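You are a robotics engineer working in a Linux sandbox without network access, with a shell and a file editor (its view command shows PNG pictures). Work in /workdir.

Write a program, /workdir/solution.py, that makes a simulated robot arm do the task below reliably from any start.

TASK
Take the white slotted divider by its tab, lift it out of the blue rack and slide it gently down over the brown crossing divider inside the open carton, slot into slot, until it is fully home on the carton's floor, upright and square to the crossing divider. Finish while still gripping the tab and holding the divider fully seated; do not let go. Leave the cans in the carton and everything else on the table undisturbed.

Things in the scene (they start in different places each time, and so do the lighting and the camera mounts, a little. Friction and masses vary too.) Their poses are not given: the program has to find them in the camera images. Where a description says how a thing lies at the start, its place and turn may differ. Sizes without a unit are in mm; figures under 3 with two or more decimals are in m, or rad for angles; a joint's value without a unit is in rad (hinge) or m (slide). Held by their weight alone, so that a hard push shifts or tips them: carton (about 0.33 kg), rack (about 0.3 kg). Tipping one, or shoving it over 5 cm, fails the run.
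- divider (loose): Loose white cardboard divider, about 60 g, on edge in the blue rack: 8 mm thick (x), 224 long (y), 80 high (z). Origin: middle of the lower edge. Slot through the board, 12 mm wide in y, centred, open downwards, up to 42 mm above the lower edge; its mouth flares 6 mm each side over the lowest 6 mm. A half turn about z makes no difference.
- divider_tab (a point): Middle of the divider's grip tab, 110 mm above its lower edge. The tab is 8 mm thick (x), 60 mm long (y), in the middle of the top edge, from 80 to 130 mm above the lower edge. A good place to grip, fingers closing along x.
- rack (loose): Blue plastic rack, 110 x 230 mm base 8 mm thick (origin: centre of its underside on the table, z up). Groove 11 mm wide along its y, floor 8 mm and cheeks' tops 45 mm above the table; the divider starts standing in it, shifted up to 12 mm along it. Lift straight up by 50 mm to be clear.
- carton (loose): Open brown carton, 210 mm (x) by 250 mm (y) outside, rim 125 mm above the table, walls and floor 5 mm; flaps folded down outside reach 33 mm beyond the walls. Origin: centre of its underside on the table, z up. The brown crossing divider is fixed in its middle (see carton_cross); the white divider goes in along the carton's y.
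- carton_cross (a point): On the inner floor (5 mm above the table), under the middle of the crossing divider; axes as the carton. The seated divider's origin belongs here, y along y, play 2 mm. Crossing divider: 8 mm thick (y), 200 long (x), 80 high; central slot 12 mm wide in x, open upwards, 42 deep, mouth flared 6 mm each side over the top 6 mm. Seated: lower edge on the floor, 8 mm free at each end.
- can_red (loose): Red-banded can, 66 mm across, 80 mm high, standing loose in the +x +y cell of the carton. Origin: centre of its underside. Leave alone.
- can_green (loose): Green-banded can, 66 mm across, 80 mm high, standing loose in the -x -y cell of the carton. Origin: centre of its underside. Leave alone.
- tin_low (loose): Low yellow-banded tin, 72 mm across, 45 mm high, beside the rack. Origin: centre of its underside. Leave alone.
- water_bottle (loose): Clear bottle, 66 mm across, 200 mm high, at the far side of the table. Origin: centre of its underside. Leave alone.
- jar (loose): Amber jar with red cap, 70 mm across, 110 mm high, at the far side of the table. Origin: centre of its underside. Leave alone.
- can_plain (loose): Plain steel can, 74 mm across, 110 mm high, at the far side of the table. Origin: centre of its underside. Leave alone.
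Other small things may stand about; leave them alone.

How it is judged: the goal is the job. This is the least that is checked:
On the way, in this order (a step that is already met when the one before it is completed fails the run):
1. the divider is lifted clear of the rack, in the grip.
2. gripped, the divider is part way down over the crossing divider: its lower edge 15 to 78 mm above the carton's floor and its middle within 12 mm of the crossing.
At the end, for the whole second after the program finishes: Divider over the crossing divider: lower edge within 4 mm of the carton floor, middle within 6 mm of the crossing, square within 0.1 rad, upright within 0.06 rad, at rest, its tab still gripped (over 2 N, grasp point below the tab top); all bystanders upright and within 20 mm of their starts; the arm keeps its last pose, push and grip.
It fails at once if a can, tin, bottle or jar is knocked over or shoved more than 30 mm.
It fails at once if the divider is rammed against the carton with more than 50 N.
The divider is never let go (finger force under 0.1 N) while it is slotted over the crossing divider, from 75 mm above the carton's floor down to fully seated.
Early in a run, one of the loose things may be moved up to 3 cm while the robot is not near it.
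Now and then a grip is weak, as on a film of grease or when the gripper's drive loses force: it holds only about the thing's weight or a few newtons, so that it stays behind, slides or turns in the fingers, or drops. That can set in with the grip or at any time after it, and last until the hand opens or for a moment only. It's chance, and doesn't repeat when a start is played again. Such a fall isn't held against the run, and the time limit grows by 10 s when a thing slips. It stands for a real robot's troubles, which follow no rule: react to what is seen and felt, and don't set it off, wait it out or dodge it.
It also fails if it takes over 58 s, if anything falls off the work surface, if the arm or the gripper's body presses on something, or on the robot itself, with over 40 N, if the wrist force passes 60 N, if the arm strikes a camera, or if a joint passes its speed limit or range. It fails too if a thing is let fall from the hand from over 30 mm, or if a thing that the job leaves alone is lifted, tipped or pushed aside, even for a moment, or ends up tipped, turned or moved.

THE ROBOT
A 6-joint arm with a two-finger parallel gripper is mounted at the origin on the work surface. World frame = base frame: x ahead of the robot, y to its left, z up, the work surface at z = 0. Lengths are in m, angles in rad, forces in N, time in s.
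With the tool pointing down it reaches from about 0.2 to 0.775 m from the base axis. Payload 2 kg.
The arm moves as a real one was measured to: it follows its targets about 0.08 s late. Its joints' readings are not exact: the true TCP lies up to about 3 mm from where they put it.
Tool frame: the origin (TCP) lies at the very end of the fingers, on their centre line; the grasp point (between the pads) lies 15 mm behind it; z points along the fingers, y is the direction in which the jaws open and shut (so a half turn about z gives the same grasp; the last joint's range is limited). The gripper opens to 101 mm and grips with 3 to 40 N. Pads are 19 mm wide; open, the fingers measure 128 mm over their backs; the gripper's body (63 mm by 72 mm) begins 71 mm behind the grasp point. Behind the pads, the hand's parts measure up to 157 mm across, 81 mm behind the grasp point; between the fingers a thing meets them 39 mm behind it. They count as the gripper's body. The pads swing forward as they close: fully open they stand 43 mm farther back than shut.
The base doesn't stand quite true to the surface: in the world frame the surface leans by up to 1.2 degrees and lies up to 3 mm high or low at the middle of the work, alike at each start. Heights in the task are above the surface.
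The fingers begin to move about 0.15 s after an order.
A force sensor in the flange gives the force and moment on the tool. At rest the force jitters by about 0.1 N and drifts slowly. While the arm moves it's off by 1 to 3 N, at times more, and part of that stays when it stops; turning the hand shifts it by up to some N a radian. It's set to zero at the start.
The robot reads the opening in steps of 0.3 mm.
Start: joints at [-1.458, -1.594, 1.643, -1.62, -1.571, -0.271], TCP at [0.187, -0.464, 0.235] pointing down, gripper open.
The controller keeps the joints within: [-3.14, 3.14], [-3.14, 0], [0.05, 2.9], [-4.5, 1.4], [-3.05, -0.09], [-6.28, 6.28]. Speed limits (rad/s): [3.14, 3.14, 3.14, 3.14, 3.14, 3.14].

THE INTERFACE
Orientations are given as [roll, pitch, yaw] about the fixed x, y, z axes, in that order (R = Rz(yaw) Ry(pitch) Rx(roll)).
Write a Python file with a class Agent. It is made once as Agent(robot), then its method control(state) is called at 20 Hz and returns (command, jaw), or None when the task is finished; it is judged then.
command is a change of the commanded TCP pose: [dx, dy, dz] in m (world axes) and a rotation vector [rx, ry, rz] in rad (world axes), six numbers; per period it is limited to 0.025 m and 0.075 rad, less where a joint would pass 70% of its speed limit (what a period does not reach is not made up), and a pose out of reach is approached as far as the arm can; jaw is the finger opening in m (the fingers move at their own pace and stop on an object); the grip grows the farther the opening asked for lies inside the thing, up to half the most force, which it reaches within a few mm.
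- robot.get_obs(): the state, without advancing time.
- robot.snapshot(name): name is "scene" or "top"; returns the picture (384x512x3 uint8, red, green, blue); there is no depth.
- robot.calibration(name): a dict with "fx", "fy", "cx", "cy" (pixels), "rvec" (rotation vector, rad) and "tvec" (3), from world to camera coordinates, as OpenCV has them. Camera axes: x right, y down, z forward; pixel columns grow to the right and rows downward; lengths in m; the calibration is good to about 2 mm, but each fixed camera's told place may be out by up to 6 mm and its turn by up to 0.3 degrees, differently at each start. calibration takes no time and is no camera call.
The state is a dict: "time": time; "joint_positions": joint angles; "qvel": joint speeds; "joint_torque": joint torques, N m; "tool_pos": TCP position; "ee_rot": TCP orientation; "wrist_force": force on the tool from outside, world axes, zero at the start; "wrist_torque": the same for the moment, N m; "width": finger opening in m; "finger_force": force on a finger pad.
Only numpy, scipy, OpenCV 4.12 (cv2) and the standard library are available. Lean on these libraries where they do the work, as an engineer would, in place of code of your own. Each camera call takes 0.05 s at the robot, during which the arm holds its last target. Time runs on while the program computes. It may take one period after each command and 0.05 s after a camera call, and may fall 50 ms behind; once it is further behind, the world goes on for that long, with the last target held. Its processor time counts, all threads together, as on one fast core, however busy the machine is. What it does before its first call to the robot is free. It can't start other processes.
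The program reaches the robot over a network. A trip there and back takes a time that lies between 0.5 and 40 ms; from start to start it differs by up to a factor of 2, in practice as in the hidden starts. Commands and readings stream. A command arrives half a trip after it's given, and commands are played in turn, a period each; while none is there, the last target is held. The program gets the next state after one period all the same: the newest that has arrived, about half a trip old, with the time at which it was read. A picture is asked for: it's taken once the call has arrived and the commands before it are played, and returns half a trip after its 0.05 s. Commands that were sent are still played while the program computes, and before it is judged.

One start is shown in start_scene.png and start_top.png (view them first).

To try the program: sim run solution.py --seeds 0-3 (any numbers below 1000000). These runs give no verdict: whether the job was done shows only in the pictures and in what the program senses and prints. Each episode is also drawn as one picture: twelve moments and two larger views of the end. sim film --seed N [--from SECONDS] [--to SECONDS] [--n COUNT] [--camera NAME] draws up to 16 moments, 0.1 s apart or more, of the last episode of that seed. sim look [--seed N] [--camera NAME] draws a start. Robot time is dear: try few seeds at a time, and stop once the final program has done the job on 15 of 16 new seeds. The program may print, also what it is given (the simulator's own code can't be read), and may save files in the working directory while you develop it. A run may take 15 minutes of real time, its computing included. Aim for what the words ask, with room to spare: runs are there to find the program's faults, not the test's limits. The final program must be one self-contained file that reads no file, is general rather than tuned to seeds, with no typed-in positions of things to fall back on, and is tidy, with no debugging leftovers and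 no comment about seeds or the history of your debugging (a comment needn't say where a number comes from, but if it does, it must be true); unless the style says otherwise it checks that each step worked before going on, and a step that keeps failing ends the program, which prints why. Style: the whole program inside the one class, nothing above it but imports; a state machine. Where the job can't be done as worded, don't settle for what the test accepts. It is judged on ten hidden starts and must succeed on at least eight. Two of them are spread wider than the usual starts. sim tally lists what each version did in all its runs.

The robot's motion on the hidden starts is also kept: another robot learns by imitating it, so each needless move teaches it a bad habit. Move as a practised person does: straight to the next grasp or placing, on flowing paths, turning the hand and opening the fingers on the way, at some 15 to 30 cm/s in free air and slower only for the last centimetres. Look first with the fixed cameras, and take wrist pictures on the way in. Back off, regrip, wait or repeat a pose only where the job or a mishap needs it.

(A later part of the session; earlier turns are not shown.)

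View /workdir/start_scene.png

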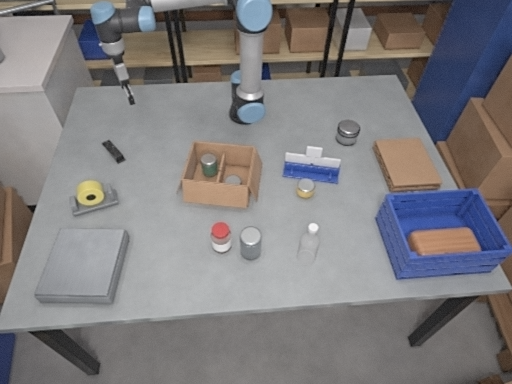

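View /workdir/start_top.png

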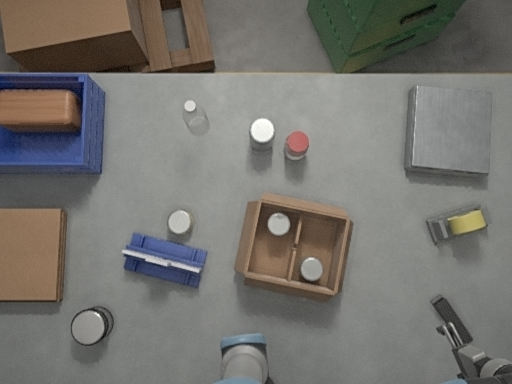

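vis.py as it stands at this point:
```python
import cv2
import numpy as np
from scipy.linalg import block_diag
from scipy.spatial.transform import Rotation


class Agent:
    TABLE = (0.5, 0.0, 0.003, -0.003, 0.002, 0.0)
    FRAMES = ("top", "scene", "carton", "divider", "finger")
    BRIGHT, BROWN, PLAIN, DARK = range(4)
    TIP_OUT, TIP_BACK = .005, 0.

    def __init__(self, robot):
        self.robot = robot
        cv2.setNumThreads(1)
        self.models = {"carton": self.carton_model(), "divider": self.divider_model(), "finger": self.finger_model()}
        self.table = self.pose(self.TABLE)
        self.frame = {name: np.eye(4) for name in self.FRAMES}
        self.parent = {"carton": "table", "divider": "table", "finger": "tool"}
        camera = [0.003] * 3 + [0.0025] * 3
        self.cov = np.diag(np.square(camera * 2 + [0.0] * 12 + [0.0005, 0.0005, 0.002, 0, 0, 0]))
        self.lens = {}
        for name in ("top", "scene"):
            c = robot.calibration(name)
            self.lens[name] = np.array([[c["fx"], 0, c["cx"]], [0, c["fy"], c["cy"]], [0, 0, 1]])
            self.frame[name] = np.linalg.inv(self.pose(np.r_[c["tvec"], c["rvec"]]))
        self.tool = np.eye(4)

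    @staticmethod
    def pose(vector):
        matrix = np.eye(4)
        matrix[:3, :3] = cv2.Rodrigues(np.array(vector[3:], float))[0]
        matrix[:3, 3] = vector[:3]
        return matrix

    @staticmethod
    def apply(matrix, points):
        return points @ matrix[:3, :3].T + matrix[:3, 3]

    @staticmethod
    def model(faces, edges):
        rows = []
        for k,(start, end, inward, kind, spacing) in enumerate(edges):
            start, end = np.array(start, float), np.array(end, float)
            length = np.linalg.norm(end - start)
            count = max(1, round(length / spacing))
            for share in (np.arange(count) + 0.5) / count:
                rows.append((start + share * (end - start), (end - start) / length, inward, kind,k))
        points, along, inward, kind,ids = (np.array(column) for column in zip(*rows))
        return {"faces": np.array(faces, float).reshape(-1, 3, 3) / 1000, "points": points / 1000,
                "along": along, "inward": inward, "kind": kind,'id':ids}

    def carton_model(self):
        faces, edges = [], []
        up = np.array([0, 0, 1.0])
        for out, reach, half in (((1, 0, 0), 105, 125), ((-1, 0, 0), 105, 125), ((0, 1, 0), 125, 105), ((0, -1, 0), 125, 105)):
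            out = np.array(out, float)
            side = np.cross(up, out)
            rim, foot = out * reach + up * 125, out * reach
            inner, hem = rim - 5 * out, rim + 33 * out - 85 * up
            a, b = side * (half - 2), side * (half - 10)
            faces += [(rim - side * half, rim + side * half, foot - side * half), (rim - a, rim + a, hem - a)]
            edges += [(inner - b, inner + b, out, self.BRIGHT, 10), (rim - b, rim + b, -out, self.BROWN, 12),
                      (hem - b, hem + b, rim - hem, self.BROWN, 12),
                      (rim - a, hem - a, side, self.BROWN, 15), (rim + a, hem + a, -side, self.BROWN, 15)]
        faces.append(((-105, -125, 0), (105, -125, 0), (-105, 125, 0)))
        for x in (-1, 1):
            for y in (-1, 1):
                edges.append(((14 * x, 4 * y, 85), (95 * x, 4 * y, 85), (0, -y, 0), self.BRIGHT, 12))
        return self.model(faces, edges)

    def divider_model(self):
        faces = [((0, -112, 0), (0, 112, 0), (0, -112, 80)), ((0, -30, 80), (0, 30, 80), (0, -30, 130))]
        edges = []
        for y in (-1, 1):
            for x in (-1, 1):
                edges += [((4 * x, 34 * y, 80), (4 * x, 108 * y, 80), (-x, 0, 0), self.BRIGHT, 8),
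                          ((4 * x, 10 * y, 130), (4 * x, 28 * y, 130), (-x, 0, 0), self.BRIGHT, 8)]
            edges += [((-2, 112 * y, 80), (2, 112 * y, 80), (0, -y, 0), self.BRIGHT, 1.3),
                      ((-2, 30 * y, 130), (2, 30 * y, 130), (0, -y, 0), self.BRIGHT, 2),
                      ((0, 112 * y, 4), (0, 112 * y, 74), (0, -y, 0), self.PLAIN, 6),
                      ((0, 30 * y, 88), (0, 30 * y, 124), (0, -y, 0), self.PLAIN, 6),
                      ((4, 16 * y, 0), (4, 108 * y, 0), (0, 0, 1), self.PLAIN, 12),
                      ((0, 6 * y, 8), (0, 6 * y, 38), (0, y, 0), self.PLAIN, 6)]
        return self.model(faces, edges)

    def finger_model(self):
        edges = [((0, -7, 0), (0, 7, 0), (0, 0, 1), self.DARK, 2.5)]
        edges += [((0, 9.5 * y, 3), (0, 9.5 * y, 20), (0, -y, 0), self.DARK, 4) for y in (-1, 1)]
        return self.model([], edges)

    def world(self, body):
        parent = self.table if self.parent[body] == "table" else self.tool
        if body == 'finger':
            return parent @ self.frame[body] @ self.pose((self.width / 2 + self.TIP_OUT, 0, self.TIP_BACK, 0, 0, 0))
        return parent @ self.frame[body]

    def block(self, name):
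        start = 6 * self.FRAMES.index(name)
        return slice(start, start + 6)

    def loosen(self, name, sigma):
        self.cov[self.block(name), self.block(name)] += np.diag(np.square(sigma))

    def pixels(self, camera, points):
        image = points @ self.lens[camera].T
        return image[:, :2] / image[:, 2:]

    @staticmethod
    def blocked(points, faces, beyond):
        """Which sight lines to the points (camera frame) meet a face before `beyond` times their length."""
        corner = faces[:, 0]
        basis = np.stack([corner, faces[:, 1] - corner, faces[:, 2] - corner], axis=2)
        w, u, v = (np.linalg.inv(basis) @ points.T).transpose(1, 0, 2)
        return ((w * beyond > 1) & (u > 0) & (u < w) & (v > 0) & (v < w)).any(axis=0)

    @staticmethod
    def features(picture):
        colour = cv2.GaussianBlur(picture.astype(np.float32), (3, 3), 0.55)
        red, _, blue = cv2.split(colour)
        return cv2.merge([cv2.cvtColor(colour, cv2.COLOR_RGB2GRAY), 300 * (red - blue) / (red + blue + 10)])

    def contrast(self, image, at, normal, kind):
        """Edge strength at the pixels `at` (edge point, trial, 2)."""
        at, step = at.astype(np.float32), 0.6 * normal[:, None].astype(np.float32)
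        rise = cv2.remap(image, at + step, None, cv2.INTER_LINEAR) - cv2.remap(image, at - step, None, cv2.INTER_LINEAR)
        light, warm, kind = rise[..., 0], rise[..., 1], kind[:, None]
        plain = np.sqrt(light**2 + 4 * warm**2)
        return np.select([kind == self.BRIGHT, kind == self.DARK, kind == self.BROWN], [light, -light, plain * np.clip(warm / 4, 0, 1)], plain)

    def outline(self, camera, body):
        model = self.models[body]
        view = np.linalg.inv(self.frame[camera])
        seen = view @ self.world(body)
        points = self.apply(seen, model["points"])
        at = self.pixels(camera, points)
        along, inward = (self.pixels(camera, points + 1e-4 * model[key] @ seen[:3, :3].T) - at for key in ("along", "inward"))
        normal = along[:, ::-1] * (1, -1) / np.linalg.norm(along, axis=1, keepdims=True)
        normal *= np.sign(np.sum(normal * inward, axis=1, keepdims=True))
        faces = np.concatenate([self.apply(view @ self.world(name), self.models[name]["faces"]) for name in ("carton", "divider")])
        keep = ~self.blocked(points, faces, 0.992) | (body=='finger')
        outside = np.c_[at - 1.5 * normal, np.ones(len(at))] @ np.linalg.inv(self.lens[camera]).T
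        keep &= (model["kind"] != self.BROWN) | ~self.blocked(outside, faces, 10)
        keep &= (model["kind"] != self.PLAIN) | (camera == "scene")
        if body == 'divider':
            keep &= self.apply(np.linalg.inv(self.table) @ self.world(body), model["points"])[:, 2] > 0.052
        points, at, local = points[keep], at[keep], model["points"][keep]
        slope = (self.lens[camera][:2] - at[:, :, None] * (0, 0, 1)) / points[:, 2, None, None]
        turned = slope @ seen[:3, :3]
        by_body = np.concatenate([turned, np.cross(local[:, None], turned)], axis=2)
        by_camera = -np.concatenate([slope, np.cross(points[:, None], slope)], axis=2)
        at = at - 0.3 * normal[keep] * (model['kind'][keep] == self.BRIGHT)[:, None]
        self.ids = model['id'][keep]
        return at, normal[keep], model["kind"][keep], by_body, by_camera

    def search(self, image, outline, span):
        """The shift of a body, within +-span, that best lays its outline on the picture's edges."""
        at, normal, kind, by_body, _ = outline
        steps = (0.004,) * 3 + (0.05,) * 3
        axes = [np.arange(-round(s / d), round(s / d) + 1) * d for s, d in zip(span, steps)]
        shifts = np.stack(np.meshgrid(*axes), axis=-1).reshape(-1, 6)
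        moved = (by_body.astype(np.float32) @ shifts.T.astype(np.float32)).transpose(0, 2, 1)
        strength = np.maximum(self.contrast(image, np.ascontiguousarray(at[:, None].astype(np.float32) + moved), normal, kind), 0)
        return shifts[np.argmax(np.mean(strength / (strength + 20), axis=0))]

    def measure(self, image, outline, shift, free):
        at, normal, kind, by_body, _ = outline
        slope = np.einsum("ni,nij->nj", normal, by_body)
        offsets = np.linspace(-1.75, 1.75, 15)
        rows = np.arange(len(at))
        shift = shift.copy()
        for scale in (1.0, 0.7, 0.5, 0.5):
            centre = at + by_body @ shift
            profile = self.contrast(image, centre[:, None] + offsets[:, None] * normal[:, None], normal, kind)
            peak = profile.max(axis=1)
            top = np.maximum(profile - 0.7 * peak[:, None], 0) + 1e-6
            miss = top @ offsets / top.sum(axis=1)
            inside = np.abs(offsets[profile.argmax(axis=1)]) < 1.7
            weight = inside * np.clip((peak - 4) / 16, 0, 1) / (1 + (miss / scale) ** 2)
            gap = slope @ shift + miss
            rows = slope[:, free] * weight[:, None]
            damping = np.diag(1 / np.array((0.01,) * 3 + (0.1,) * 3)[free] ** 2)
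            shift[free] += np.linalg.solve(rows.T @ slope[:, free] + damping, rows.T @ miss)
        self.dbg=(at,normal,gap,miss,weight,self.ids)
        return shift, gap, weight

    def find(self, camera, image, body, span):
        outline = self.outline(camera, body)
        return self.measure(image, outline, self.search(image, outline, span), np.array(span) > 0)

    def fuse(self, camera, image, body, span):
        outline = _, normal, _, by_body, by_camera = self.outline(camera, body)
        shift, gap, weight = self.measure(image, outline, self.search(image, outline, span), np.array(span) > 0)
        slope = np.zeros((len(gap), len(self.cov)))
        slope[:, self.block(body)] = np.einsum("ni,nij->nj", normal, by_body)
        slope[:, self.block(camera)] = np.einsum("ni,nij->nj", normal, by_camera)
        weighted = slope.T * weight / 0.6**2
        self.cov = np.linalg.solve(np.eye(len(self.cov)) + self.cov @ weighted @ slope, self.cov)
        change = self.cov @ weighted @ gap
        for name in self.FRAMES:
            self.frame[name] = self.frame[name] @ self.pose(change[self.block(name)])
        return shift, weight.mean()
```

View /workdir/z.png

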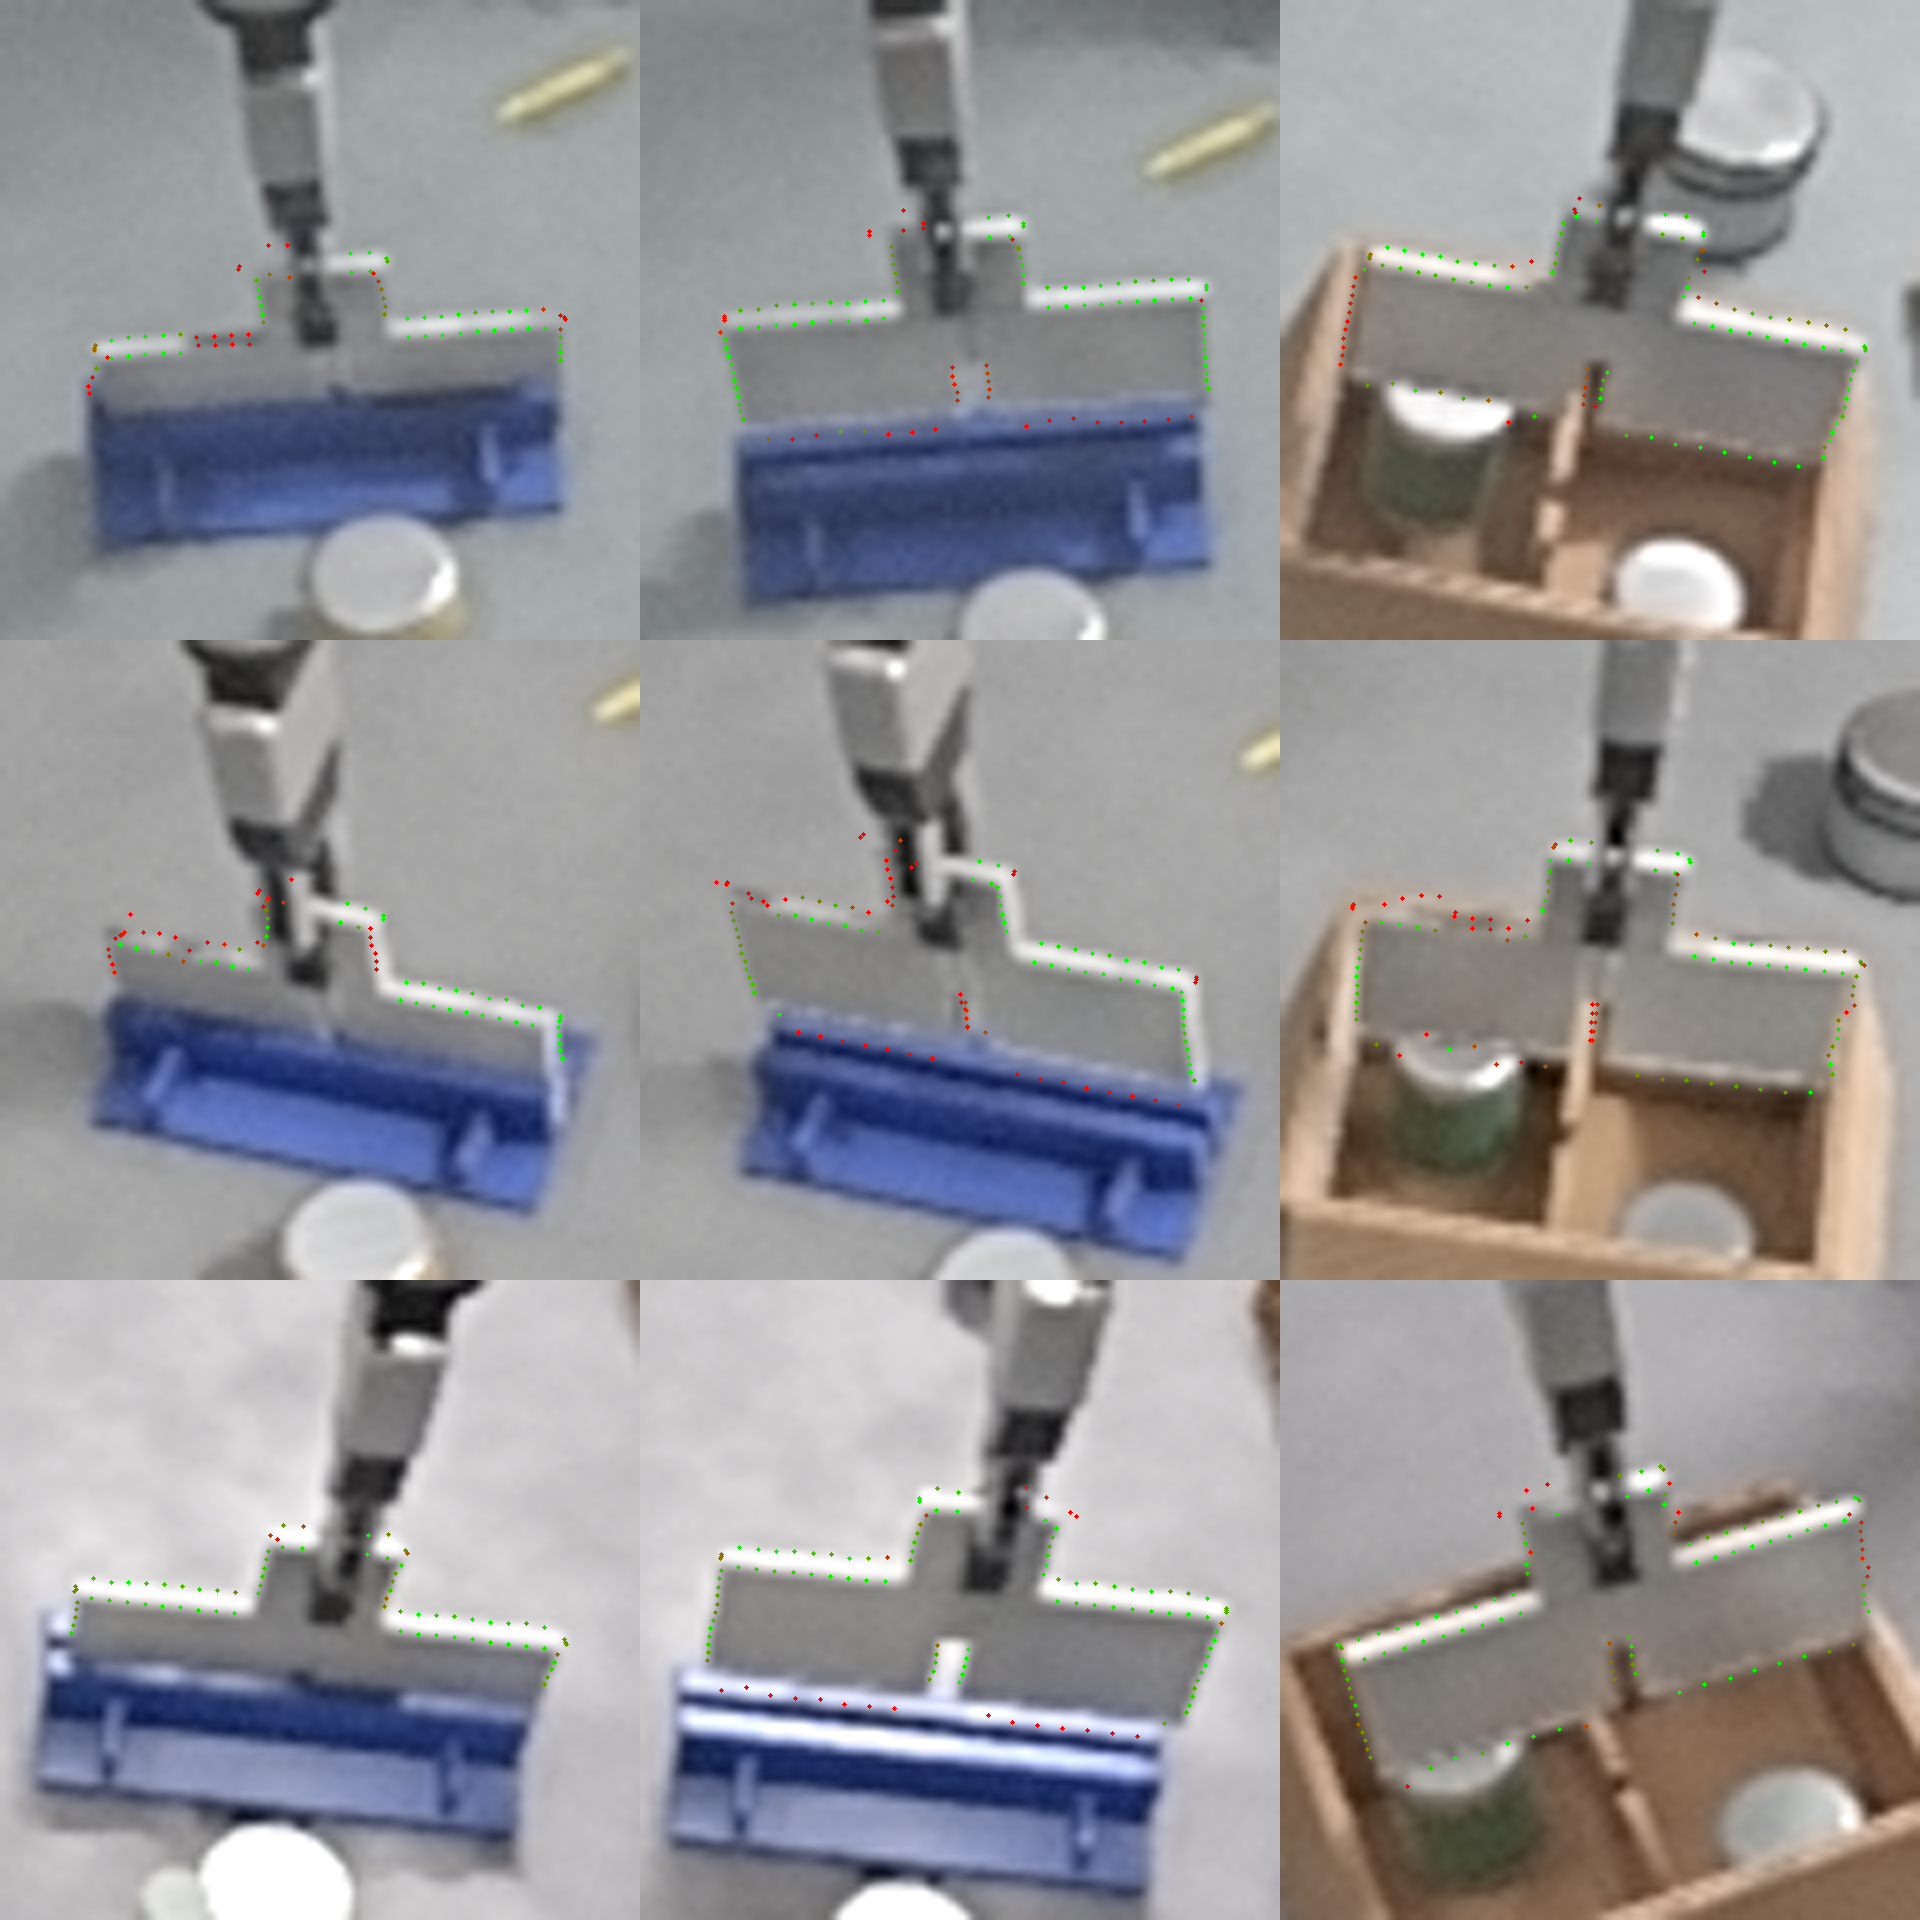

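```bash
cd /workdir; cat > solution.py <<'E'
import cv2
import numpy as np
from scipy.spatial.transform import Rotation


class Agent:
    """Moves the white divider from its rack into the carton, slot into slot.

    States: survey, reach, grip, lift, carry, insert, seat, confirm; and after a mishap
    withdraw, put_back, let_go. Each is a generator that yields commands and returns the
    name of the next state.

    Vision lays edge models of the carton, the divider and the near fingertip on the
    pictures. A Kalman filter holds their poses together with the cameras' mounting errors.
    The hand frame sits at the TCP with z up and x along the jaws, like a gripped divider.
    """

    PERIOD = 0.05
    TABLE = (0.5, 0.0, 0.003, -0.003, 0.002, 0.0)  # the surface's pose, measured by touch
    TOOL_TO_HAND = Rotation.from_euler("XZ", (np.pi, np.pi / 2))

    RACK_FLOOR, CARTON_FLOOR, CROSS_TOP, RIM = 0.008, 0.005, 0.085, 0.125
    TAB_TOP = 0.130
    GRIP_HEIGHT = 0.089  # fingertips above the divider's lower edge
    OPEN, SHUT = 0.036, 0.0
    FAST, ACCELERATION = 0.28, 0.6
    TRIES = 4

    FRAMES = ("top", "scene", "carton", "divider", "finger")
    BRIGHT, DARK, BROWN, PLAIN = range(4)  # what lies on an edge's inner side
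    # Search spans: shifts along x, y, z and turns about them.
    ON_TABLE = (0.036, 0.036, 0, 0, 0, 0.15)
    NEAR = (0.008, 0.008, 0, 0, 0, 0.01)
    IN_HAND = (0, 0.024, 0.044, 0.35, 0, 0)
    NEAR_IN_HAND = (0, 0.004, 0.004, 0.01, 0, 0)

    def __init__(self, robot):
        cv2.setNumThreads(1)
        self.robot = robot
        self.models = {"carton": self.carton_model(), "divider": self.divider_model(),
                       "finger": self.finger_model()}
        self.templates = self.make_templates()
        self.table = self.pose(self.TABLE)
        self.frame = {name: np.eye(4) for name in self.FRAMES}
        self.cov = np.zeros((30, 30))
        self.lens = {}
        for name in ("top", "scene"):
            c = robot.calibration(name)
            self.lens[name] = np.array([[c["fx"], 0, c["cx"]], [0, c["fy"], c["cy"]], [0, 0, 1]])
            self.frame[name] = np.linalg.inv(self.pose(np.r_[c["tvec"], c["rvec"]]))
            self.loosen(name, (0.003,) * 3 + (0.003,) * 3)
        self.loosen("finger", (0.0003, 0.001, 0.0007, 0, 0, 0))
        self.obs = robot.get_obs()
        self.target = self.hand(self.obs)  # commanded hand pose
        self.pictured = self.target  # hand pose in the latest picture
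        self.speed = 0.0
        self.jaw = self.OPEN
        self.held = False
        self.rack = None  # the divider's pose in the rack when it was gripped
        self.rest_force = np.zeros(3)
        self.failures = {}
        self.state = "survey"
        self.steps = self.survey()

    def control(self, state):
        self.obs = state
        while self.state is not None:
            try:
                return next(self.steps), self.jaw
            except StopIteration as end:
                self.state = end.value
                self.steps = getattr(self, self.state)() if self.state else None
        return None

    def report(self, text):
        print(f"{self.obs['time']:5.1f} s {self.state}: {text}")

    def retry(self, why, state):
        """The state that deals with a failed step, or None when the step keeps failing."""
        self.failures[self.state] = self.failures.get(self.state, 0) + 1
        if self.failures[self.state] >= self.TRIES:
            self.report(f"giving up, {why}")
            return None
        self.report(why)
        return state

    # ---------------------------------------------------------------- states

    def survey(self):
        """Find the carton and the divider with both cameras."""
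        top, scene = self.look("top"), self.look("scene")
        for body, height in (("carton", 0.0), ("divider", self.RACK_FLOOR)):
            x, y, yaw = self.detect(top, body)
            self.frame[body] = self.pose((x, y, height, 0, 0, yaw))
        for body in ("carton", "divider"):
            self.loosen(body, (0, 0, 0.0005, 0.001, 0.001, 0))
            if not (self.locate("top", top, body) and self.fuse("scene", scene, body, (0.024, 0.024, 0, 0, 0, 0.01))):
                yield from self.wait(0.3)
                return self.retry(f"the {body} is not to be seen", "survey")
        return "reach"

    def reach(self):
        """Fly to just above the tab and look at fingers and tab together."""
        above = self.over("divider", self.TAB_TOP + 0.022)
        yield from self.move(above, [self.raised(above, 0.05)], end_speed=0.04)
        image = self.look("scene")
        if not (self.see_finger(image) and self.locate("scene", image, "divider")):
            return self.retry("fingers and divider are not both to be seen", "reach")
        return "grip"

    def grip(self):
        """Lower the fingers on either side of the tab and close them."""
        goal = self.over("divider", self.GRIP_HEIGHT)
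        self.rest_force = self.obs["wrist_force"]
        if not (yield from self.descend(goal, self.over("divider", self.TAB_TOP + 0.008), 0.12, 0.0, self.bumped)):
            return self.retry("the fingers landed on something", "let_go")
        self.jaw = self.SHUT
        yield from self.wait(0.1)
        self.locate("scene", self.look("scene"), "carton")
        yield from self.wait(0.9, self.firm)
        if not self.firm():
            return self.retry("no firm grip on the tab", "let_go")
        in_hand = np.linalg.inv(self.target) @ self.world("divider")
        self.set_divider(self.pose((0, *in_hand[1:3, 3], 0, 0, 0)), True, (0, 0.001, 0.0005, 0.003, 0, 0.002))
        self.rack = self.target @ self.frame["divider"]
        return "lift"

    def lift(self):
        """Lift straight up, and see that the divider follows before it leaves the groove."""
        start = self.target
        yield from self.move(self.raised(start, 0.028), speed=0.08, end_speed=0.08, stop=self.weak)
        slip = self.see_held(self.look("scene"))
        if slip is None or slip > 0.003 or self.weak():
            return self.retry("the divider slips in the fingers", "put_back")
        yield from self.move(self.raised(start, 0.05), speed=0.16, end_speed=0.16)
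        return "carry"

    def carry(self):
        """Swing over to just above the carton's rim and look at divider and carton together."""
        goal = self.placing(self.RIM + 0.018)
        crest = self.raised(goal, 0.022)
        rise = self.raised(self.target, crest[2, 3] - self.target[2, 3])
        yield from self.move(goal, [rise, crest], end_speed=0.03, stop=self.lost)
        return "aim"

    def aim(self):
        """Look at the divider and the carton together."""
        if self.lost():
            return self.retry("the divider has dropped", None)
        if self.weak():
            return self.retry("the grip has gone weak", "put_back")
        image = self.look("scene")
        self.loosen("scene", (0.001, 0.001, 0, 0, 0, 0))
        if self.see_held(image) is None or not self.locate("scene", image, "carton"):
            yield from self.wait(0.1)
            return self.retry("divider and carton are not both to be seen", "aim")
        return "insert"

    def insert(self):
        """Slide the divider down into the carton and over the crossing divider."""
        self.rest_force = self.obs["wrist_force"]
        for height, speed, end_speed in ((self.CROSS_TOP + 0.004, 0.10, 0.04), (self.CARTON_FLOOR + 0.002, 0.06, 0.008)):
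            if not (yield from self.descend(self.placing(height), self.placing(self.RIM + 0.005), speed, end_speed,
                                            lambda: self.bumped() or self.lost())):
                return self.retry("the divider caught on the way down", "withdraw")
        return "seat"

    def seat(self):
        """Creep down until the floor pushes back."""
        self.rest_force = self.obs["wrist_force"]
        yield from self.move(self.placing(self.CARTON_FLOOR - 0.004), speed=0.005, stop=lambda: self.push() > 2.5)
        yield from self.wait(0.15)
        return "confirm"

    def confirm(self):
        """See and feel that the divider is home and still gripped."""
        image = self.look("scene")
        if self.see_held(image) is None:
            return self.retry("the divider is not to be seen in the fingers", "withdraw")
        home = np.linalg.inv(self.world("carton")) @ self.world("divider")
        offset = home[:3, 3] - (0, 0, self.CARTON_FLOOR)
        turn = Rotation.from_matrix(home[:3, :3]).magnitude()
        text = (f"{np.round(offset * 1000, 1)} mm and {turn:.3f} rad from home, "
                f"push {self.push():.1f} N, grip {self.obs['finger_force']:.1f} N")
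        if offset[2] > 0.003 or turn > 0.04 or self.weak():
            return self.retry(f"not seated: {text}", "withdraw")
        self.report(f"seated: {text}")
        return None
        yield

    def withdraw(self):
        """Draw the divider straight back up above the rim."""
        rise = self.placing(self.RIM + 0.018)[2, 3] - self.target[2, 3]
        yield from self.move(self.raised(self.target, max(rise, 0)), speed=0.1, stop=self.lost)
        return "aim"

    def put_back(self):
        """Stand the divider in the rack again, for a fresh grip."""
        yield from self.move(self.rack @ np.linalg.inv(self.frame["divider"]), speed=0.06)
        return "let_go"

    def let_go(self):
        """Open the fingers and lift them off the tab."""
        if self.held:
            self.set_divider(np.linalg.inv(self.table) @ self.rack, False, (0, 0, 0.0005, 0.001, 0.001, 0))
        self.jaw = self.OPEN
        yield from self.wait(0.8, lambda: self.obs["width"] > self.OPEN - 0.004)
        yield from self.move(self.over("divider", self.TAB_TOP + 0.022), speed=0.15)
        return "reach"

    # ---------------------------------------------------------------- touch

    def firm(self):
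        return 0.005 < self.obs["width"] < 0.011 and self.obs["finger_force"] > 10

    def weak(self):
        return self.lost() or self.obs["finger_force"] < 2.5

    def lost(self):
        return self.obs["width"] < 0.004

    def push(self):
        return self.obs["wrist_force"][2] - self.rest_force[2]

    def bumped(self):
        return np.linalg.norm(self.obs["wrist_force"] - self.rest_force) > 7

    # ---------------------------------------------------------------- motion

    @staticmethod
    def pose(vector):
        matrix = np.eye(4)
        matrix[:3, :3] = cv2.Rodrigues(np.array(vector[3:], float))[0]
        matrix[:3, 3] = vector[:3]
        return matrix

    @staticmethod
    def apply(matrix, points):
        return points @ matrix[:3, :3].T + matrix[:3, 3]

    def raised(self, matrix, height):
        return self.pose((*(height * self.table[:3, 2]), 0, 0, 0)) @ matrix

    def hand(self, obs):
        turn = Rotation.from_euler("xyz", obs["ee_rot"]) * self.TOOL_TO_HAND
        return self.pose(np.r_[obs["tool_pos"], turn.as_rotvec()])

    def over(self, body, height):
        return self.raised(self.world(body), height)

    def placing(self, height):
        """The hand pose that holds the divider on the carton's axis, its lower edge at this height."""
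        return self.over("carton", height) @ np.linalg.inv(self.frame["divider"])

    def wait(self, seconds, done=lambda: False):
        self.speed = 0.0
        for _ in range(round(seconds / self.PERIOD)):
            if done():
                return
            yield np.zeros(6)

    @staticmethod
    def rounded(corners):
        """Points along a polyline whose corners are rounded off."""
        path = [corners[:1]]
        share = np.linspace(0, 1, 20)[:, None]
        for index in range(1, len(corners) - 1):
            corner, ends = corners[index], []
            for other in (index - 1, index + 1):
                leg = corners[other] - corner
                most = 1.0 if other in (0, len(corners) - 1) else 0.5
                ends.append(corner + leg * min(most, 0.08 / (np.linalg.norm(leg) + 1e-9)))
            path.append((1 - share) ** 2 * ends[0] + 2 * share * (1 - share) * corner + share**2 * ends[1])
        return np.vstack(path + [corners[-1:]])

    def move(self, goal, via=(), speed=FAST, end_speed=0.0, stop=lambda: False):
        """Take the hand to a pose, turning it on the way. False if `stop` cut the move short."""
        start = self.target
        path = self.rounded(np.array([matrix[:3, 3] for matrix in (start, *via, goal)]))
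        distance = np.r_[0, np.cumsum(np.linalg.norm(np.diff(path, axis=0), axis=1))]
        turn = Rotation.from_matrix(goal[:3, :3] @ start[:3, :3].T).as_rotvec()
        length = max(distance[-1], 0.3 * np.linalg.norm(turn), 1e-6)
        gain, done = self.ACCELERATION * self.PERIOD, 0.0
        while done < length:
            if stop():
                self.speed = 0.0
                return False
            braking = np.sqrt((end_speed + gain / 2) ** 2 + 2 * self.ACCELERATION * (length - done)) - gain / 2
            self.speed = min(speed, self.speed + gain, max(braking - gain / 2, end_speed, 0.004))
            done = min(length, done + self.speed * self.PERIOD)
            share = done / length
            target = self.pose((0, 0, 0, *(turn * share**2 * (3 - 2 * share)))) @ start
            target[:3, 3] = [np.interp(share * distance[-1], distance, column) for column in path.T]
            command = np.r_[target[:3, 3] - self.target[:3, 3],
                            Rotation.from_matrix(target[:3, :3] @ self.target[:3, :3].T).as_rotvec()]
            self.target = target
            yield command
        self.speed = min(self.speed, end_speed)
        return True

    def descend(self, goal, gate, speed, end_speed, stop):
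        """Go down to `goal`, lined up with it by the time the hand passes `gate`."""
        if self.target[2, 3] > gate[2, 3] or np.linalg.norm(self.target[:2, 3] - goal[:2, 3]) > 0.002:
            if not (yield from self.move(gate, speed=speed, end_speed=0.06, stop=stop)):
                return False
        return (yield from self.move(goal, speed=speed, end_speed=end_speed, stop=stop))

    # ---------------------------------------------------------------- models (sizes in mm)

    @staticmethod
    def model(faces, edges):
        """faces: three corners of a parallelogram each. edges: start, end, inner side, kind, spacing."""
        rows = []
        for start, end, inward, kind, spacing in edges:
            along = np.subtract(end, start)
            count = round(np.linalg.norm(along) / spacing)
            rows += [(start + along * (i + 0.5) / count, along, inward, kind) for i in range(count)]
        points, along, inward, kind = (np.array(column, float) for column in zip(*rows))
        along, inward = (v / np.linalg.norm(v, axis=1, keepdims=True) for v in (along, inward))
        return {"faces": np.array(faces, float).reshape(-1, 3, 3) / 1000, "points": points / 1000,
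                "along": along, "inward": inward, "kind": kind}

    def carton_model(self):
        faces, edges = [((-105, -125, 0), (105, -125, 0), (-105, 125, 0))], []
        up = np.array((0, 0, 1))
        for out, reach, half in (((1, 0, 0), 105, 125), ((-1, 0, 0), 105, 125),
                                 ((0, 1, 0), 125, 105), ((0, -1, 0), 125, 105)):
            out = np.array(out)
            side = np.cross(up, out)
            rim = out * reach + up * 125
            lip, hem = rim - 5 * out, rim + 33 * out - 86 * up
            wall, flap, part = side * half, side * (half - 2), side * (half - 10)
            faces += [(rim - wall, rim + wall, out * reach - wall), (rim - flap, rim + flap, hem - flap)]
            edges += [(lip - part, lip + part, out, self.BRIGHT, 10),
                      (rim - part, rim + part, -out, self.BROWN, 12),
                      (hem - part, hem + part, rim - hem, self.BROWN, 15),
                      (rim - flap, hem - flap, side, self.BROWN, 18),
                      (rim + flap, hem + flap, -side, self.BROWN, 18)]
        edges += [((14 * x, 4 * y, 85), (95 * x, 4 * y, 85), (0, -y, 0), self.BRIGHT, 10)
                  for x in (-1, 1) for y in (-1, 1)]
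        return self.model(faces, edges)

    def divider_model(self):
        faces, edges = [], []
        for y in (-1, 1):
            for x in (-4, 4):
                faces += [((x, 6 * y, 0), (x, 112 * y, 0), (x, 6 * y, 80)),
                          ((x, 0, 42), (x, 30 * y, 42), (x, 0, 130))]
                edges += [((x, 34 * y, 80), (x, 108 * y, 80), (-x, 0, 0), self.BRIGHT, 8),
                          ((x, 10 * y, 130), (x, 28 * y, 130), (-x, 0, 0), self.BRIGHT, 8),
                          ((x, 112 * y, 4), (x, 112 * y, 74), (0, -y, 0), self.PLAIN, 7),
                          ((x, 30 * y, 88), (x, 30 * y, 124), (0, -y, 0), self.PLAIN, 7),
                          ((x, 16 * y, 0), (x, 108 * y, 0), (0, 0, 1), self.PLAIN, 15)]
            edges += [((-2, 112 * y, 80), (2, 112 * y, 80), (0, -y, 0), self.BRIGHT, 1.3),
                      ((-2, 30 * y, 130), (2, 30 * y, 130), (0, -y, 0), self.BRIGHT, 2)]
        return self.model(faces, edges)

    def finger_model(self):
        """The tip of the finger on the scene camera's side, from the end of its pad."""
        edges = [((10, -7, 0), (10, 7, 0), (0, 0, 1), self.DARK, 2)]
        edges += [((5, 10 * y, 2), (5, 10 * y, 18), (0, -y, 0), self.DARK, 4) for y in (-1, 1)]
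        return self.model([], edges)

    @staticmethod
    def make_templates():
        """Plan views of the carton and of the rack in 8 mm cells, every 5 degrees."""
        u, v = np.meshgrid(*[np.arange(-29, 30) * 8.0] * 2)
        templates = {"carton": [], "divider": []}
        for yaw in np.radians(np.arange(-90, 90, 5)):
            x, y = u * np.cos(yaw) + v * np.sin(yaw), v * np.cos(yaw) - u * np.sin(yaw)
            off_carton, off_rack = np.maximum(abs(x) - 125, abs(y) - 145), np.maximum(abs(x) - 55, abs(y) - 115)
            cans = (np.hypot(x - 52, y - 62) < 28) | (np.hypot(x + 52, y + 62) < 28)
            parts = {"carton": (((off_carton < 0) & ~cans, 1), ((off_carton > 13) & (off_carton < 35), -0.6), (cans, -0.4)),
                     "divider": ((off_rack < 0, 1), ((off_rack > 0) & (off_rack < 25), -1))}
            for body, masks in parts.items():
                templates[body].append((yaw, np.float32(sum(weight * mask / mask.sum() for mask, weight in masks))))
        return templates

    # ---------------------------------------------------------------- vision

    def look(self, camera):
        """Take a picture, as lightness and warmth of colour, and note where the hand was."""
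        before = self.robot.get_obs()
        colour = cv2.GaussianBlur(np.float32(self.robot.snapshot(camera)), (3, 3), 0.55)
        self.obs = self.robot.get_obs()
        share = max(0.0, 1 - self.PERIOD / max(self.obs["time"] - before["time"], 1e-3))
        self.pictured = self.hand(before)
        self.pictured[:3, 3] += share * (self.obs["tool_pos"] - before["tool_pos"])
        red, _, blue = cv2.split(colour)
        return cv2.merge([cv2.cvtColor(colour, cv2.COLOR_RGB2GRAY), 300 * (red - blue) / (red + blue + 10)])

    def detect(self, image, body):
        """Rough x, y and yaw on the table of the brown carton, or of the blue rack with the divider."""
        sign, height = (1, 0.08) if body == "carton" else (-1, 0.01)
        plan = np.array([[0.008, 0, -0.36], [0, 0.008, -0.62], [0, 0, height], [0, 0, 1]])
        warp = self.lens["top"] @ (np.linalg.inv(self.frame["top"]) @ self.table)[:3] @ plan
        mask = cv2.warpPerspective(np.float32(sign * image[..., 1] > 25), warp, (90, 156),
                                   flags=cv2.INTER_LINEAR | cv2.WARP_INVERSE_MAP)
        matches = [(cv2.minMaxLoc(cv2.filter2D(mask, -1, template, borderType=cv2.BORDER_CONSTANT)), yaw)
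                   for yaw, template in self.templates[body]]
        (_, _, _, cell), yaw = max(matches, key=lambda match: match[0][1])
        return (*(plan @ (*cell, 1))[:2], yaw)

    def world(self, body):
        if body == "finger":
            width = self.obs["width"]
            swing = max(0.0, 0.15 * (width - 0.008))
            return self.pictured @ self.frame[body] @ self.pose((width / 2, 0, swing, 0, 0, 0))
        return (self.pictured if body == "divider" and self.held else self.table) @ self.frame[body]

    def block(self, name):
        start = 6 * self.FRAMES.index(name)
        return slice(start, start + 6)

    def loosen(self, name, sigma):
        self.cov[self.block(name), self.block(name)] += np.diag(np.square(sigma))

    def set_divider(self, matrix, held, sigma):
        """Restart the divider's estimate, in the hand's frame if held, else in the table's."""
        self.frame["divider"], self.held = matrix, held
        self.cov[self.block("divider")] = self.cov[:, self.block("divider")] = 0
        self.loosen("divider", sigma)

    def pixels(self, camera, points):
        projected = points @ self.lens[camera].T
        return projected[:, :2] / projected[:, 2:]

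    @staticmethod
    def blocked(points, faces, reach):
        """Which sight lines to points in the camera's frame meet a face within `reach` times their length."""
        corner = faces[:, 0]
        basis = np.stack([corner, faces[:, 1] - corner, faces[:, 2] - corner], axis=2)
        w, u, v = (np.linalg.inv(basis) @ points.T).transpose(1, 0, 2)
        return ((w * reach > 1) & (u > 0) & (u < w) & (v > 0) & (v < w)).any(axis=0)

    def outline(self, camera, body):
        """A body's visible edge points: pixels, inward normals, kinds, and how they move with body and camera."""
        model = self.models[body]
        view = np.linalg.inv(self.frame[camera])
        seen = view @ self.world(body)
        local, kind = model["points"], model["kind"]
        points = self.apply(seen, local)
        at = self.pixels(camera, points)
        along, inward = (self.pixels(camera, self.apply(seen, local + 1e-4 * model[key])) - at
                         for key in ("along", "inward"))
        normal = along[:, ::-1] * (1, -1) / np.linalg.norm(along, axis=1, keepdims=True)
        normal *= np.sign(np.sum(normal * inward, axis=1, keepdims=True))

        faces = np.concatenate([self.apply(view @ self.world(name), self.models[name]["faces"])
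                                for name in ("carton", "divider")])
        outside = np.c_[at - 1.5 * normal, np.ones(len(at))] @ np.linalg.inv(self.lens[camera]).T
        keep = ~self.blocked(points, faces, 0.9995) | (body == "finger")
        keep &= (kind != self.BROWN) | ~self.blocked(outside, faces, 10)
        keep &= (kind != self.PLAIN) | (camera == "scene")
        if body == "divider":  # its lower part is hidden by the rack or the cans
            keep &= self.apply(np.linalg.inv(self.table) @ self.world(body), local)[:, 2] > 0.052

        slope = (self.lens[camera][:2] - at[:, :, None] * (0, 0, 1)) / points[:, 2, None, None]
        turned = slope @ seen[:3, :3]
        by_body = np.concatenate([turned, np.cross(local[:, None], turned)], axis=2)
        by_camera = -np.concatenate([slope, np.cross(points[:, None], slope)], axis=2)
        at = at - 0.3 * normal * (kind == self.BRIGHT)[:, None]  # blur widens narrow bright faces
        return tuple(column[keep] for column in (at, normal, kind, by_body, by_camera))

    def contrast(self, image, at, normal, kind):
        """Edge strength at the pixels at[edge point, trial]."""
        at, step = np.float32(at), np.float32(0.6 * normal[:, None])
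        inner, outer = (cv2.remap(image, np.ascontiguousarray(at + side), None, cv2.INTER_LINEAR) for side in (step, -step))
        light, warm = cv2.split(inner - outer)
        strength = cv2.magnitude(light, 2 * warm)
        bright, dark, brown = (kind == k for k in (self.BRIGHT, self.DARK, self.BROWN))
        strength[bright], strength[dark] = light[bright], -light[dark]
        strength[brown] *= np.clip(warm[brown] / 4, 0, 1)
        return np.maximum(strength, 0)

    def match(self, image, outline, span):
        """Lay an outline on the picture: the body's shift, and each edge point's offset and weight."""
        at, normal, kind, by_body, _ = outline
        steps = np.array((0.004,) * 3 + (0.05,) * 3)
        counts = np.round(span / steps)
        shifts = np.stack(np.meshgrid(*[np.arange(-n, n + 1) for n in counts]), axis=-1).reshape(-1, 6) * steps
        trials = at[:, None] + (by_body @ shifts.T).transpose(0, 2, 1)
        strength = self.contrast(image, trials, normal, kind)
        shift = shifts[np.argmax(np.mean(strength / (strength + 20), axis=0))]

        free = np.array(span) > 0
        slope = np.einsum("ni,nij->nj", normal, by_body)
        offsets = np.linspace(-1.75, 1.75, 15)
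        for scale in (1.0, 0.7, 0.5, 0.5):
            trials = (at + by_body @ shift)[:, None] + offsets[:, None] * normal[:, None]
            profile = self.contrast(image, trials, normal, kind)
            peak = profile.max(axis=1)
            crest = np.maximum(profile - 0.7 * peak[:, None], 0) + 1e-6
            miss = crest @ offsets / crest.sum(axis=1)
            inside = np.abs(offsets[profile.argmax(axis=1)]) < offsets[-1]
            weight = inside * np.clip((peak - 4) / 16, 0, 1) / (1 + (miss / scale) ** 2)
            gap = slope @ shift + miss
            weighted = slope[:, free].T * weight
            shift[free] += np.linalg.solve(weighted @ slope[:, free] + np.diag(0.2 / steps[free] ** 2), weighted @ miss)
        return shift, gap, weight

    def fuse(self, camera, image, body, span):
        """Kalman update of all poses from one body's edges. False if they are not in the picture."""
        outline = _, normal, _, by_body, by_camera = self.outline(camera, body)
        if len(normal) < 10:
            return False
        _, gap, weight = self.match(image, outline, span)
        if weight.mean() < 0.3:
            return False
        slope = np.zeros((len(gap), len(self.cov)))
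        slope[:, self.block(body)] = np.einsum("ni,nij->nj", normal, by_body)
        slope[:, self.block(camera)] = np.einsum("ni,nij->nj", normal, by_camera)
        weighted = slope.T * weight / 0.6**2
        self.cov = np.linalg.solve(np.eye(len(self.cov)) + self.cov @ weighted @ slope, self.cov)
        change = self.cov @ weighted @ gap
        for name in self.FRAMES:
            self.frame[name] = self.frame[name] @ self.pose(change[self.block(name)])
        return True

    def locate(self, camera, image, body):
        """Find a body that stands on the table, wherever it may have been nudged to."""
        before = self.frame[body]
        shift, _, _ = self.match(image, self.outline(camera, body), self.ON_TABLE)
        if camera == "top" or np.linalg.norm(shift[:2]) + 0.1 * abs(shift[5]) > 0.006:
            self.frame[body] = before @ self.pose(shift)
            self.loosen(body, (0.02, 0.02, 0, 0, 0, 0.1))
        else:
            self.loosen(body, (0.0015, 0.0015, 0, 0, 0, 0.005))
        if self.fuse(camera, image, body, self.NEAR):
            return True
        self.frame[body] = before
        return False

    def see_finger(self, image):
        return self.fuse("scene", image, "finger", (0, 0.016, 0.016, 0, 0, 0))

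    def see_held(self, image):
        """Update the divider's pose in the hand: how far it has slipped, or None if it is not there."""
        self.see_finger(image)
        before = self.frame["divider"]
        shift, _, _ = self.match(image, self.outline("scene", "divider"), self.IN_HAND)
        slip = max(0.5 * abs(shift[1]), abs(shift[2]), 0.1 * abs(shift[3]))
        if slip > 0.002:
            self.set_divider(before @ self.pose(shift), True, (0, 0.01, 0.01, 0.1, 0, 0.002))
        else:
            self.loosen("divider", (0, 0.001, 0.0002, 0.003, 0, 0))
        if self.fuse("scene", image, "divider", self.NEAR_IN_HAND):
            return slip
        self.frame["divider"] = before
        return None
E
cat > devtail.py <<'E'

import pickle,os,time
Base=Agent
class Rec:
    def __init__(s,r,a):s.r=r;s.a=a
    def calibration(s,n):return s.r.calibration(n)
    def get_obs(s):return s.r.get_obs()
    def snapshot(s,n):
        im=s.r.snapshot(n);s.a.shots.append(dict(cam=n,im=im,state=s.a.state,fits=[],t=s.a.obs['time']));return im
class Agent(Base):
    def __init__(s,robot):
        s.shots=[];s.log=[];super().__init__(Rec(robot,s));s.cal={n:robot.calibration(n) for n in('top','scene')}
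    def outline(s,c,b):
        s.cur=(c,b);return super().outline(c,b)
    def match(s,im,o,span):
        t=time.process_time();r=super().match(im,o,span)
        s.shots[-1]['fits'].append((s.cur,span,r[0].copy(),o[0]+o[1]*r[1][:,None],r[2],time.process_time()-t));return r
    def control(s,st):
        o=super().control(st)
        s.log.append((st,s.state,s.target.copy(),{k:v.copy() for k,v in s.frame.items()}))
        if o is None:
            pickle.dump((s.shots,s.log,s.cal),open('/workdir/runs/%d_%d.pkl'%(time.time(),os.getpid()),'wb'));print('log',os.getpid())
        return o
E
mkdir -p runs; cat solution.py devtail.py > dev.py; sim run dev.py --seeds 0-3
```

```text
seed 0: ran (10.8 s, 0.14 s of it while the program computed)
  peaks (forces smoothed over 0.04 s; joint_speed as a share of its limit): {'wrist_N': 6.45, 'joint_speed': 0.3}
  printed:
      9.5 s confirm: seated: [0.  0.5 0.3] mm and 0.001 rad from home, push 7.4 N, grip 18.1 N
    log 12388
seed 1: ran (12.61 s, 0.14 s of it while the program computed)
  peaks (forces smoothed over 0.04 s; joint_speed as a share of its limit): {'wrist_N': 2.33, 'joint_speed': 0.34}
  printed:
     11.3 s confirm: seated: [ 0.1  1.1 -0. ] mm and 0.001 rad from home, push 3.2 N, grip 17.7 N
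    log 12391
seed 2: ran (10.69 s, 0.13 s of it while the program computed)
  peaks (forces smoothed over 0.04 s; joint_speed as a share of its limit): {'wrist_N': 5.5, 'joint_speed': 0.4}
  printed:
      9.4 s confirm: seated: [-0.   1.1 -0.5] mm and 0.001 rad from home, push 5.5 N, grip 18.0 N
    log 12389
seed 3: ran (22.12 s, 0.14 s of it while the program computed)
  peaks (forces smoothed over 0.04 s; joint_speed as a share of its limit): {'wrist_N': 12.43, 'joint_speed': 0.36}
  printed:
      9.4 s insert: the divider caught on the way down
     12.7 s insert: the divider caught on the way down
     15.9 s insert: the divider caught on the way down
     20.8 s confirm: seated: [-1.1  0.2 -2.1] mm and 0.001 rad from home, push 7.9 N, grip 19.4 N
    log 12387
seed 0 drawn, picture: /workdir/pics/film_26_0.png
seed 1 drawn, picture: /workdir/pics/film_26_1.png
seed 2 drawn, picture: /workdir/pics/film_26_2.png
seed 3 drawn, picture: /workdir/pics/film_26_3.png
4 run
```

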